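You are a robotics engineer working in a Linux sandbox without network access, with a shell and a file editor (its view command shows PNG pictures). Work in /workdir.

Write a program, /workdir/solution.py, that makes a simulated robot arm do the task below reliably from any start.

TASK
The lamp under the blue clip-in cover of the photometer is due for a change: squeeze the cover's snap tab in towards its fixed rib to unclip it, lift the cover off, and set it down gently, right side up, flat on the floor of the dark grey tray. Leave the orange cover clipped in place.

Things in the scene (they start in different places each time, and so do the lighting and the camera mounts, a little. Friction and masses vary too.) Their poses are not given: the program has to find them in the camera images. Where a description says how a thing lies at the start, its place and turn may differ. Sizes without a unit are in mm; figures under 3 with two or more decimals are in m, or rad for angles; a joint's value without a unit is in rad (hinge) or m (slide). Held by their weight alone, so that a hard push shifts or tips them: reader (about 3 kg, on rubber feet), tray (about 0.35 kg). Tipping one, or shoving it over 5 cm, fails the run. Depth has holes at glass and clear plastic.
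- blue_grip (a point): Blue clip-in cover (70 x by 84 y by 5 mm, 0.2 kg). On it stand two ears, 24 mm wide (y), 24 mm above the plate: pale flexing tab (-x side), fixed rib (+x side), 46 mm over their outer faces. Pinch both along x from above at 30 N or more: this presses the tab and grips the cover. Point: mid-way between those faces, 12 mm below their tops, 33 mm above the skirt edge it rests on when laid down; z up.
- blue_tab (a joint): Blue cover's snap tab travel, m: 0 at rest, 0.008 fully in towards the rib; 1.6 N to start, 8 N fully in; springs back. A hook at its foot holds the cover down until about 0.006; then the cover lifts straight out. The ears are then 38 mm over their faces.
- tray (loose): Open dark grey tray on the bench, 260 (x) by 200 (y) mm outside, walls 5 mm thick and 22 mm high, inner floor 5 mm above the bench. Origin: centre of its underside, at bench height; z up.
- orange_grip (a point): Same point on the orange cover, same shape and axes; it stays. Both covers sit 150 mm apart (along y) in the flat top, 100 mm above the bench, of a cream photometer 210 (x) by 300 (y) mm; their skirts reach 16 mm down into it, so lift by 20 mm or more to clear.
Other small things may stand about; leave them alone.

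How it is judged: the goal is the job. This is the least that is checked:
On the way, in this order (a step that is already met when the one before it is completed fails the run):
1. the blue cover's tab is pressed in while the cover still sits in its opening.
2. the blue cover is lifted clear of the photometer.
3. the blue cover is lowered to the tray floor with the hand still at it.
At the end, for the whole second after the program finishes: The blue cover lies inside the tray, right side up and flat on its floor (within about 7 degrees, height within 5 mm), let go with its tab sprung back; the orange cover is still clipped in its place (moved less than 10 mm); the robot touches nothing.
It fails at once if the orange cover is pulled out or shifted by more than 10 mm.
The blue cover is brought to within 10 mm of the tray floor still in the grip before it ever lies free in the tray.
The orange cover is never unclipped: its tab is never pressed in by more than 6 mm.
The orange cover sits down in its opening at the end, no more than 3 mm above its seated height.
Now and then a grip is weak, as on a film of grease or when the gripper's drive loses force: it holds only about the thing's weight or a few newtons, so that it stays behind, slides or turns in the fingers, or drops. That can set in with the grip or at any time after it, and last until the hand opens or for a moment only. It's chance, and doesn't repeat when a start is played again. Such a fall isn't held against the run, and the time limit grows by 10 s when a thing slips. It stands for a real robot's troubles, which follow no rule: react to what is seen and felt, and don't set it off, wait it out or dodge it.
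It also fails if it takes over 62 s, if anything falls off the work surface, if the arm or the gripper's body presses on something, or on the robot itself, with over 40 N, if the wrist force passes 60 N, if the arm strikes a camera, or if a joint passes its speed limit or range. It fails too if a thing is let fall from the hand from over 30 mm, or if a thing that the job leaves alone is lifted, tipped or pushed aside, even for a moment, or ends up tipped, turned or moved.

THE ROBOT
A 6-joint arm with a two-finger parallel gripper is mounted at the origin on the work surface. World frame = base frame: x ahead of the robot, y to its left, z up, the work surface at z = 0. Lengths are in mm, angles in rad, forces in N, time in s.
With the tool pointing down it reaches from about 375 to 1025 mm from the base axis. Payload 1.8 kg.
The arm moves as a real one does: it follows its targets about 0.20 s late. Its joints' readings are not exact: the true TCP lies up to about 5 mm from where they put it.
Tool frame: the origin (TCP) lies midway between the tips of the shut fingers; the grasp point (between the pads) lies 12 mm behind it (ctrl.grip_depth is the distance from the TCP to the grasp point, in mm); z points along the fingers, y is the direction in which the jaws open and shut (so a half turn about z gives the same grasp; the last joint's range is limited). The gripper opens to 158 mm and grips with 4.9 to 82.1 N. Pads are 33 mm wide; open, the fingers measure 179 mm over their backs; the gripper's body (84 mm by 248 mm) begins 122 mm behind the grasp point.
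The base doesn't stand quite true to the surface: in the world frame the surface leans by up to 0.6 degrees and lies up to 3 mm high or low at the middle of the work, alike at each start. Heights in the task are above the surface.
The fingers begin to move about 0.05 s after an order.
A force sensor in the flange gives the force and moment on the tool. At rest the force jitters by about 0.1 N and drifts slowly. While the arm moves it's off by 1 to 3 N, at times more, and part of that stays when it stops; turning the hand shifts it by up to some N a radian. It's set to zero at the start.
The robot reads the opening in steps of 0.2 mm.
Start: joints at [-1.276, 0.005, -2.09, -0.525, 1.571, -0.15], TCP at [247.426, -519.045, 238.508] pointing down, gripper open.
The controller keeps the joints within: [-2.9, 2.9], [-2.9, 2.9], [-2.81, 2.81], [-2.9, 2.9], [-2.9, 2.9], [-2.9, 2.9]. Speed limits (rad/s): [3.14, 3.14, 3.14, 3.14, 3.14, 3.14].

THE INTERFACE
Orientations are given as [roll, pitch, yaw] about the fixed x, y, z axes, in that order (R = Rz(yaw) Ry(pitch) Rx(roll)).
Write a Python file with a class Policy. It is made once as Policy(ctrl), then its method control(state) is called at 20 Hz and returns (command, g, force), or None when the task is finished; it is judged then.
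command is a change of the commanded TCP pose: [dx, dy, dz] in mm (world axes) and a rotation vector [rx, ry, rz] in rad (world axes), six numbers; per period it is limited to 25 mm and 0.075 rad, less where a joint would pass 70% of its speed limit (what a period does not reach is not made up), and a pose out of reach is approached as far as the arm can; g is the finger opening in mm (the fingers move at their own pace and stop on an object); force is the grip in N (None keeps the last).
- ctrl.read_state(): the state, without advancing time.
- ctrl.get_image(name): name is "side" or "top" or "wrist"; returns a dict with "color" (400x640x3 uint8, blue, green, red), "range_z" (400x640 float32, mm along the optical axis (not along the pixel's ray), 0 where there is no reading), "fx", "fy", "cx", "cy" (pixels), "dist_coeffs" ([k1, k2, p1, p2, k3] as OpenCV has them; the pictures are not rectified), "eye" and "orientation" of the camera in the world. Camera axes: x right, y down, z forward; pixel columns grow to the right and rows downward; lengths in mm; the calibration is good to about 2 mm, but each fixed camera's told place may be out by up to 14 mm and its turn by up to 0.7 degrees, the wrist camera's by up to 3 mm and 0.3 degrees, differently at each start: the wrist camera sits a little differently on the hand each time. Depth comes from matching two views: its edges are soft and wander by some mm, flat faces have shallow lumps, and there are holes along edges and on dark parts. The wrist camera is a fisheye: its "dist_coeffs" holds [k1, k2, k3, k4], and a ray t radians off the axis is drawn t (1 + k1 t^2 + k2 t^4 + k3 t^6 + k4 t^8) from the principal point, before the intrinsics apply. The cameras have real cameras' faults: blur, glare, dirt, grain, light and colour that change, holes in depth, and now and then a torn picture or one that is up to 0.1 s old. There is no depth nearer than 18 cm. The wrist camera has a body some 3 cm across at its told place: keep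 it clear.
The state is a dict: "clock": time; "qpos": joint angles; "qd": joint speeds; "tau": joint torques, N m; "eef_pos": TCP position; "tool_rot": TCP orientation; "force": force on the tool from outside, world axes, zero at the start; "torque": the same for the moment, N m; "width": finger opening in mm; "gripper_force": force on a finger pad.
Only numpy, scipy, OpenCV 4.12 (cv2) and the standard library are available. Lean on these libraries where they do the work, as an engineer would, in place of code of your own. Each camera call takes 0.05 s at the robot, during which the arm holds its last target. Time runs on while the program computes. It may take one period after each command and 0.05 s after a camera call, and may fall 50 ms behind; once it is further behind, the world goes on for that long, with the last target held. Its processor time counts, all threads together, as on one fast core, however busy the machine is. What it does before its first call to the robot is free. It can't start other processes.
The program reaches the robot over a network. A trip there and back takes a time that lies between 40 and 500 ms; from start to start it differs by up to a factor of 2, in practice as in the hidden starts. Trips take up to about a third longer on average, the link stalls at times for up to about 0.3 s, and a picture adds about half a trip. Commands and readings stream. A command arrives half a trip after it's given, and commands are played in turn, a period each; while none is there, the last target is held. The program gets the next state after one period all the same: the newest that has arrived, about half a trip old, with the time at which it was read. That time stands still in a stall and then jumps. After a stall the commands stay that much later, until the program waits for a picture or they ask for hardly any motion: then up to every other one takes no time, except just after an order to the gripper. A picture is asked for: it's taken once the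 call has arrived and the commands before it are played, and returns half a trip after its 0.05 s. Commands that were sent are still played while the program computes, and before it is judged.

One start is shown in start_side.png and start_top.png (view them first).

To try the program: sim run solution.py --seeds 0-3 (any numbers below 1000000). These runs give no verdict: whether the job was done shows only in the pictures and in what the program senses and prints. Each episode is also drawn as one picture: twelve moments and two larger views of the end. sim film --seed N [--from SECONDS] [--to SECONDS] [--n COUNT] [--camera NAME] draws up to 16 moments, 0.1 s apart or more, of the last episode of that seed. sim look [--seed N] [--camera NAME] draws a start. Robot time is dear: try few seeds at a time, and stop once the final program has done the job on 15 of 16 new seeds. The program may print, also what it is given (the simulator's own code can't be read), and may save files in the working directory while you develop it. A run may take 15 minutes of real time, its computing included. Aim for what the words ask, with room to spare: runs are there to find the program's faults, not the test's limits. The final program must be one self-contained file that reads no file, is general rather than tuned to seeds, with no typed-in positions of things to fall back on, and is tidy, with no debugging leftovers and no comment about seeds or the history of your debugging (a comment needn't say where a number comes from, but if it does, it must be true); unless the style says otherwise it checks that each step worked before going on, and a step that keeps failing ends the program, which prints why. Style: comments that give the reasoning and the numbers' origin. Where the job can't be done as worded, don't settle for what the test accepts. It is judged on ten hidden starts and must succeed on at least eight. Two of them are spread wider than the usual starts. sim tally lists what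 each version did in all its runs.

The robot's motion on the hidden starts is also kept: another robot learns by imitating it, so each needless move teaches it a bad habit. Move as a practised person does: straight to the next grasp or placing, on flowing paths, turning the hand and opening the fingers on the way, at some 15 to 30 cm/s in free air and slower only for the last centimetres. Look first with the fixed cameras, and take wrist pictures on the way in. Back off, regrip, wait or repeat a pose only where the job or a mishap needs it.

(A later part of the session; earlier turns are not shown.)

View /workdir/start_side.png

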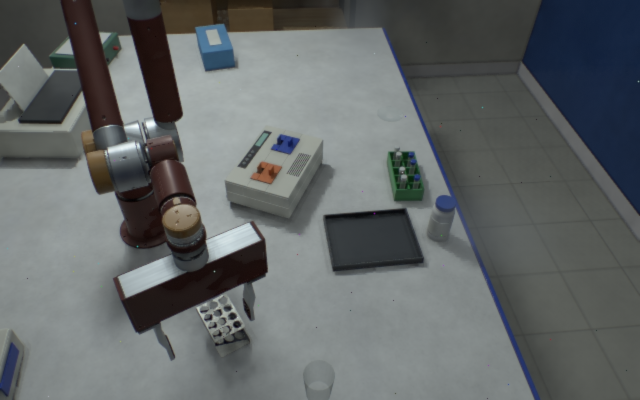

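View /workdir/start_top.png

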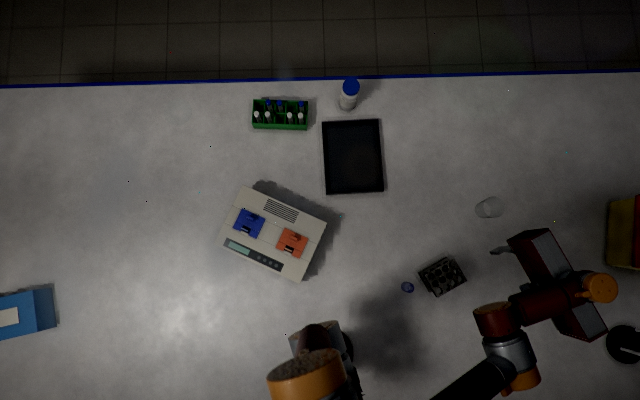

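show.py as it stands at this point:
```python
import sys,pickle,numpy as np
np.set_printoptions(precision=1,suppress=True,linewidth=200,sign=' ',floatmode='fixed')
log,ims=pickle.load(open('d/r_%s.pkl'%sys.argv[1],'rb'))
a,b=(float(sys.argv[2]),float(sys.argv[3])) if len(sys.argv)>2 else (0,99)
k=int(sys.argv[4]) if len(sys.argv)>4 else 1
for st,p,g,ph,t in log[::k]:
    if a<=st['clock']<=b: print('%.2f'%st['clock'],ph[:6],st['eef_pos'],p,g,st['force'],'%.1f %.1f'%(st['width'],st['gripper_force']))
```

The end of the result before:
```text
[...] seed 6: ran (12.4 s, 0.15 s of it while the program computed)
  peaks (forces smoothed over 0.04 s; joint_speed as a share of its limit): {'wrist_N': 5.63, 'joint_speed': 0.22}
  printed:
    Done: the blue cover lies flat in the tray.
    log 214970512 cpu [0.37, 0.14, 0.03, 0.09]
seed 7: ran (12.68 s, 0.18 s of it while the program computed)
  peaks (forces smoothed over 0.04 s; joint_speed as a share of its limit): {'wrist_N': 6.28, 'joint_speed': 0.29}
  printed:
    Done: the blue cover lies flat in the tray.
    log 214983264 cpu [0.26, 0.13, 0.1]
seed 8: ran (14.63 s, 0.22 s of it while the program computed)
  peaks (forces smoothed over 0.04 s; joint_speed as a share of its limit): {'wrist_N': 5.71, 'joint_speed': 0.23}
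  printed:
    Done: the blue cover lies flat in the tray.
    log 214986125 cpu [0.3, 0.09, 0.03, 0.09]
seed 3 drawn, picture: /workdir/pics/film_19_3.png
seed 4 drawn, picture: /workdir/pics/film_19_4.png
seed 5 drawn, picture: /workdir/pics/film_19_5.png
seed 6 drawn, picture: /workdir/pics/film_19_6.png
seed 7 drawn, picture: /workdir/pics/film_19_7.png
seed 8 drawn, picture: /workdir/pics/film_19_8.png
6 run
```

```bash
cd /workdir; cat > droptail.py <<'E'

_B2=Policy
class Policy(_B2):
    n=0;k=None
    def control(s,st):
        r=super().control(st)
        if r is None: return r
        if s.holding and s.k is None:
            if s.n==0: s.p0=st['eef_pos'].copy()
            s.n+=1
            d=np.linalg.norm(st['eef_pos']-s.p0)
            if d>=DROP_AT: s.k=0;print('forced drop',st['clock'],st['eef_pos'])
        if s.k is not None and s.k<5:
            s.k+=1;return r[0],52.,r[2]
        return r
E
i=0; for c in "0 3" "20 4" "70 5" "110 6" "160 7" "230 8"; do set -- $c; (cat solution.py devtail.py droptail.py; echo "DROP_AT=$1") > drop$1.py; echo "== $1"; sim run drop$1.py --seeds $2; done
```

```text
== 0
seed 3: ran (12.17 s, 0.12 s of it while the program computed)
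  peaks (forces smoothed over 0.04 s; joint_speed as a share of its limit): {'wrist_N': 4.58, 'joint_speed': 0.28}
  printed:
    forced drop 5.0667 [545.88557872 -63.34230965 110.00862022]
    Done: the blue cover lies flat in the tray.
    log 215020646 cpu [0.26, 0.12, 0.04, 0.09]
seed 3 drawn, picture: /workdir/pics/film_20_3.png
1 run
== 20
seed 4: ran (18.7 s, 0.1 s of it while the program computed)
  peaks (forces smoothed over 0.04 s; joint_speed as a share of its limit): {'wrist_N': 5.76, 'joint_speed': 0.28}
  printed:
    forced drop 6.8167 [674.10822159 117.52060916 127.36033245]
    At 7.5 s the cover slipped out of the fingers.
    Done: the blue cover lies flat in the tray.
    log 215036944 cpu [0.28, 0.12, 0.12, 0.07]
seed 4 drawn, picture: /workdir/pics/film_21_4.png
1 run
== 70
seed 5: ran (9.0 s, 0.1 s of it while the program computed)
  peaks (forces smoothed over 0.04 s; joint_speed as a share of its limit): {'wrist_N': 6.06, 'joint_speed': 0.31}
  printed:
    forced drop 5.4917 [ 422.39298307 -133.83733837  174.03677814]
    At 6.0 s the cover slipped out of the fingers.
    Stopped: the cover has fallen over, and its ears cannot be pinched from above.
    log 215059611 cpu [0.26, 0.12, 0.11]
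seed 5 drawn, picture: /workdir/pics/film_22_5.png
1 run
== 110
seed 6: ran (17.11 s, 0.13 s of it while the program computed)
  peaks (forces smoothed over 0.04 s; joint_speed as a share of its limit): {'wrist_N': 5.52, 'joint_speed': 0.22}
  printed:
    forced drop 6.9583 [594.31514046  45.16000572 182.06485573]
    At 7.6 s the cover slipped out of the fingers.
    Done: the blue cover lies flat in the tray.
    log 215073241 cpu [0.34, 0.11, 0.12, 0.11]
seed 6 drawn, picture: /workdir/pics/film_23_6.png
1 run
== 160
seed 7: ran (17.84 s, 0.09 s of it while the program computed)
  peaks (forces smoothed over 0.04 s; joint_speed as a share of its limit): {'wrist_N': 6.49, 'joint_speed': 0.29}
  printed:
    forced drop 6.9667 [598.82952945  28.77816743 182.54081304]
    At 7.6 s the cover slipped out of the fingers.
    Done: the blue cover lies flat in the tray.
    log 215095049 cpu [0.25, 0.14, 0.11, 0.03, 0.08]
seed 7 drawn, picture: /workdir/pics/film_24_7.png
1 run
== 230
seed 8: ran (19.96 s, 0.28 s of it while the program computed)
  peaks (forces smoothed over 0.04 s; joint_speed as a share of its limit): {'wrist_N': 5.69, 'joint_speed': 0.23}
  printed:
    forced drop 8.7667 [462.21189985 104.58985196 183.78686249]
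    At 9.4 s the cover slipped out of the fingers.
    Done: the blue cover lies flat in the tray.
    log 215117059 cpu [0.31, 0.12, 0.1, 0.07]
seed 8 drawn, picture: /workdir/pics/film_25_8.png
1 run
```

```bash
cd /workdir; cat > ims.py <<'E'
import sys,pickle,numpy as np,cv2
rows=[]
for a in sys.argv[1:]:
    log,ims=pickle.load(open('d/r_%s.pkl'%a,'rb'))
    r=[cv2.convertScaleAbs(i[1]['color'][20:320,140:500],alpha=1.6) for i in ims if i[0]=='wrist'][:5]
    r+=[np.zeros_like(r[0])]*(5-len(r));rows.append(np.hstack(r))
cv2.imwrite('m.png',np.vstack(rows))
E
python3 ims.py 215036944 215059611 215073241 215095049 215117059; python3 show.py 215073241 7.3 16 2
```

View /workdir/m.png

```text
7.36 carry [640.5 -35.6 180.5] [672.1 -96.3 132.7] 20.0 [-0.0  0.1  2.4] 51.7 0.0
7.45 carry [649.3 -53.6 175.2] [673.4 -98.5 110.3] 20.0 [-0.1 -0.4  1.4] 47.0 0.0
7.56 releas [657.6 -72.0 163.0] [673.4 -98.5 100.3] 64.0 [-0.1 -1.9 -0.3] 24.6 0.0
7.65 releas [664.6 -84.4 149.5] [673.4 -98.5 100.3] 64.0 [ 0.7 -0.7  0.7] 20.7 0.0
7.76 releas [669.2 -93.0 128.6] [673.4 -98.5 100.3] 64.0 [ 0.3 -1.4 -0.6] 20.1 0.0
7.86 releas [672.1 -97.1 113.1] [673.4 -98.5 100.3] 64.0 [ 0.1 -0.4 -1.3] 38.5 0.0
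7.96 find_c [673.7 -98.3 106.1] [673.4 -98.5 102.9] 64.0 [-0.1 -0.5 -0.2] 60.0 0.0
8.05 find_c [674.2 -98.4 103.7] [673.4 -98.5 110.7] 64.0 [-0.3 -0.5 -0.2] 63.4 0.0
8.15 find_c [674.3 -98.4 102.6] [673.4 -98.5 123.6] 64.0 [-0.7 -0.6  0.4] 63.9 0.0
8.25 find_c [674.0 -98.4 102.3] [673.4 -98.5 141.8] 64.0 [-0.1 -0.4 -0.4] 63.9 0.0
8.36 find_c [673.1 -98.4 103.1] [672.9 -97.6 164.7] 64.0 [ 0.1 -0.7 -0.8] 63.9 0.0
8.46 find_c [669.9 -97.2 109.0] [667.9 -88.9 182.3] 64.0 [-1.7 -0.0 -1.9] 63.9 0.0
8.56 find_c [670.9 -97.8 124.1] [660.9 -76.5 188.2] 64.0 [ 0.2  0.2 -0.1] 63.9 0.0
8.64 find_c [672.1 -97.9 140.3] [655.8 -67.5 189.0] 64.0 [ 0.2 -0.6  0.1] 63.9 0.0
8.76 find_c [670.2 -97.5 163.1] [653.2 -63.0 189.0] 64.0 [ 0.2 -2.1  1.3] 63.9 0.0
8.85 find_c [667.0 -91.6 176.7] [652.9 -62.5 189.0] 64.0 [-1.2 -1.5  0.9] 63.9 0.0
8.95 find_c [664.4 -82.0 187.0] [652.9 -62.5 189.0] 64.0 [-0.4  0.7  2.0] 63.9 0.0
9.32 reach_ [653.5 -63.7 188.7] [653.2 -63.4 186.5] 64.0 [ 0.4 -1.2 -0.2] 63.9 0.0
9.43 reach_ [653.1 -63.1 188.6] [654.0 -66.0 179.0] 64.0 [ 0.5 -1.5 -0.3] 63.9 0.0
9.52 reach_ [653.0 -62.8 188.7] [655.3 -70.0 166.4] 64.0 [ 0.4 -1.6 -0.1] 63.9 0.0
9.62 reach_ [652.2 -62.8 187.9] [656.4 -73.4 152.1] 64.0 [ 0.3 -1.2  0.3] 63.9 0.0
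9.72 reach_ [653.8 -62.8 185.1] [657.1 -75.3 137.4] 64.0 [-0.2  0.4  0.9] 63.9 0.0
9.81 reach_ [655.1 -63.6 177.5] [657.3 -75.2 122.6] 64.0 [ 0.4  0.5  1.5] 63.9 0.0
9.93 reach_ [655.2 -67.7 162.7] [657.4 -75.0 107.8] 64.0 [-1.3  0.6  0.6] 63.9 0.0
10.02 reach_ [656.1 -70.9 151.0] [657.5 -74.8  93.0] 64.0 [-0.1 -0.3  0.3] 63.9 0.0
10.12 reach_ [656.7 -72.5 137.6] [657.6 -74.7  78.2] 64.0 [ 0.1 -0.5  0.9] 63.9 0.0
10.22 reach_ [657.1 -73.2 122.3] [657.8 -74.5  63.4] 64.0 [-0.6 -0.6  0.9] 63.9 0.0
10.32 reach_ [657.4 -73.2 107.8] [657.9 -74.4  51.4] 64.0 [-0.9 -0.3 -0.4] 63.9 0.0
10.42 reach_ [657.6 -73.2  94.3] [657.9 -74.3  44.6] 64.0 [-1.0 -0.1  0.2] 63.9 0.0
10.48 reach_ [657.7 -73.3  84.5] [658.0 -74.2  39.2] 64.0 [ 0.2  0.8  0.6] 63.9 0.0
10.62 reach_ [657.5 -73.2  65.4] [658.0 -74.2  33.7] 64.0 [ 0.1 -0.5  0.0] 63.9 0.0
10.71 reach_ [657.3 -73.1  54.9] [658.0 -74.1  31.1] 64.0 [ 0.6 -1.5 -0.6] 63.9 0.0
10.82 reach_ [658.0 -73.1  47.4] [658.0 -74.1  31.1] 64.0 [ 0.3 -0.4 -0.1] 63.9 0.0
10.92 reach_ [658.8 -73.5  42.9] [658.0 -74.1  31.1] 64.0 [-0.3 -0.3  0.8] 63.9 0.0
11.02 reach_ [658.3 -74.0  37.3] [658.0 -74.1  31.1] 64.0 [-1.0 -0.2  0.1] 63.9 0.0
11.12 pinch [657.8 -74.1  33.5] [658.0 -74.1  31.1] 20.0 [-0.1 -0.4  0.1] 63.9 0.0
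11.22 pinch [658.2 -74.3  32.3] [658.0 -74.1  31.1] 20.0 [ 0.5 -0.4  0.3] 63.9 0.0
11.32 pinch [658.4 -74.4  31.9] [658.0 -74.1  31.1] 20.0 [ 0.3 -0.3  0.7] 57.5 0.0
11.42 carry [658.8 -74.2  32.0] [658.0 -74.1  31.7] 20.0 [-0.5 -0.1  3.6] 37.0 39.8
11.53 carry [658.9 -74.1  32.1] [658.0 -74.1  36.5] 20.0 [ 0.5  0.0  1.5] 37.0 40.0
11.62 carry [658.9 -74.1  32.1] [658.0 -74.1  42.0] 20.0 [ 0.1  0.1  2.2] 37.0 40.0
11.72 carry [658.9 -74.1  32.1] [658.0 -74.1  47.5] 20.0 [ 0.1  0.1  3.0] 37.0 40.0
11.82 carry [658.9 -74.1  32.1] [658.1 -74.2  53.3] 20.0 [ 0.8 -0.2  1.5] 37.0 40.0
11.92 carry [655.8 -73.6  32.8] [659.2 -76.0  63.1] 20.0 [-0.5 -0.4 -2.5] 37.0 40.0
12.02 carry [656.0 -73.4  38.7] [665.0 -85.3  73.4] 20.0 [-0.3 -0.1 -1.1] 37.0 40.0
12.11 carry [655.5 -73.5  44.3] [672.1 -96.5  76.0] 20.0 [-0.4 -0.9 -1.8] 37.0 40.0
12.22 carry [654.7 -73.4  52.0] [673.4 -98.5  70.2] 20.0 [-1.0  0.9 -2.3] 37.0 40.0
12.22 carry [654.7 -73.4  52.0] [673.4 -98.5  67.5] 20.0 [-1.0  0.9 -2.3] 37.0 40.0
12.41 set_do [666.7 -86.4  70.8] [673.4 -98.5  67.5] 20.0 [ 0.3  0.1 -0.4] 37.0 40.0
12.53 set_do [670.2 -93.4  74.3] [673.4 -98.5  66.8] 20.0 [ 0.8 -0.7 -1.5] 37.0 40.0
12.96 set_do [671.6 -97.7  67.2] [673.4 -98.5  61.4] 20.0 [ 0.4  0.1 -1.9] 37.0 40.0
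13.06 set_do [672.7 -98.1  67.5] [673.4 -98.5  52.4] 20.0 [ 0.2 -0.4 -2.3] 37.0 40.0
13.16 set_do [673.4 -98.3  67.0] [673.4 -98.5  46.6] 20.0 [-0.1 -0.0 -1.6] 37.0 40.0
13.26 set_do [674.7 -98.7  64.3] [673.4 -98.5  41.2] 20.0 [-0.5 -0.4 -1.1] 37.0 40.0
13.36 set_do [675.5 -99.0  58.5] [673.4 -98.5  35.7] 20.0 [-0.6 -0.6 -1.4] 37.0 40.0
13.46 set_do [676.0 -99.3  52.6] [673.4 -98.5  31.0] 20.0 [ 0.3 -0.4 -1.6] 37.0 40.0
13.55 set_do [675.0 -99.0  46.8] [673.4 -98.5  30.3] 20.0 [-0.3 -0.6 -1.7] 37.0 40.0
13.66 set_do [674.3 -98.8  40.8] [673.4 -98.5  30.3] 20.0 [-0.4 -0.4 -1.1] 37.0 40.0
13.74 set_do [674.0 -98.7  36.7] [673.4 -98.5  30.3] 20.0 [ 0.9 -0.3 -1.7] 37.0 40.0
13.86 set_do [673.2 -98.5  32.3] [673.4 -98.5  30.3] 20.0 [ 0.1 -0.7 -1.7] 37.0 40.0
13.96 set_do [674.2 -98.9  32.0] [673.4 -98.5  30.3] 20.0 [-0.0 -0.9 -0.6] 37.0 40.0
14.06 let_go [674.5 -98.9  31.9] [673.4 -98.5  30.3] 64.0 [-0.7 -0.4  1.7] 37.0 40.0
14.16 let_go [674.7 -98.9  31.9] [673.4 -98.5  30.3] 64.0 [-1.0 -0.0  3.0] 37.0 40.0
14.23 let_go [674.7 -99.0  31.8] [673.4 -98.5  30.3] 64.0 [-0.2 -0.8  1.1] 39.3 6.5
14.33 let_go [673.2 -98.7  30.2] [673.4 -98.5  32.8] 64.0 [-0.1  0.1 -0.5] 58.7 0.0
14.45 let_go [673.1 -98.6  30.0] [673.4 -98.5  40.3] 64.0 [-0.0  0.4  0.1] 63.5 0.0
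14.55 let_go [673.0 -98.5  29.9] [673.4 -98.5  52.7] 64.0 [-0.2 -0.2  0.0] 63.9 0.0
14.59 let_go [673.0 -98.4  29.9] [673.4 -98.5  70.2] 64.0 [-0.1  0.2  0.1] 63.9 0.0
14.59 let_go [673.0 -98.4  29.9] [673.4 -98.5  89.8] 64.0 [-0.1  0.2  0.1] 63.9 0.0
14.85 let_go [672.2 -98.2  37.7] [673.4 -98.5 104.7] 64.0 [-0.4  0.0  0.7] 63.9 0.0
14.96 let_go [671.5 -98.1  41.6] [673.4 -98.5 114.7] 64.0 [-0.2 -0.1 -0.3] 63.9 0.0
15.04 let_go [669.5 -97.6  44.1] [673.4 -98.5 119.7] 64.0 [-1.0 -0.7 -1.9] 63.9 0.0
15.14 check_ [670.7 -98.0  56.0] [673.4 -98.5 120.3] 64.0 [ 0.5  0.2 -1.0] 63.9 0.0
15.25 check_ [673.3 -98.6  75.3] [673.4 -98.5 120.3] 64.0 [ 0.4  0.3  0.0] 63.9 0.0
```

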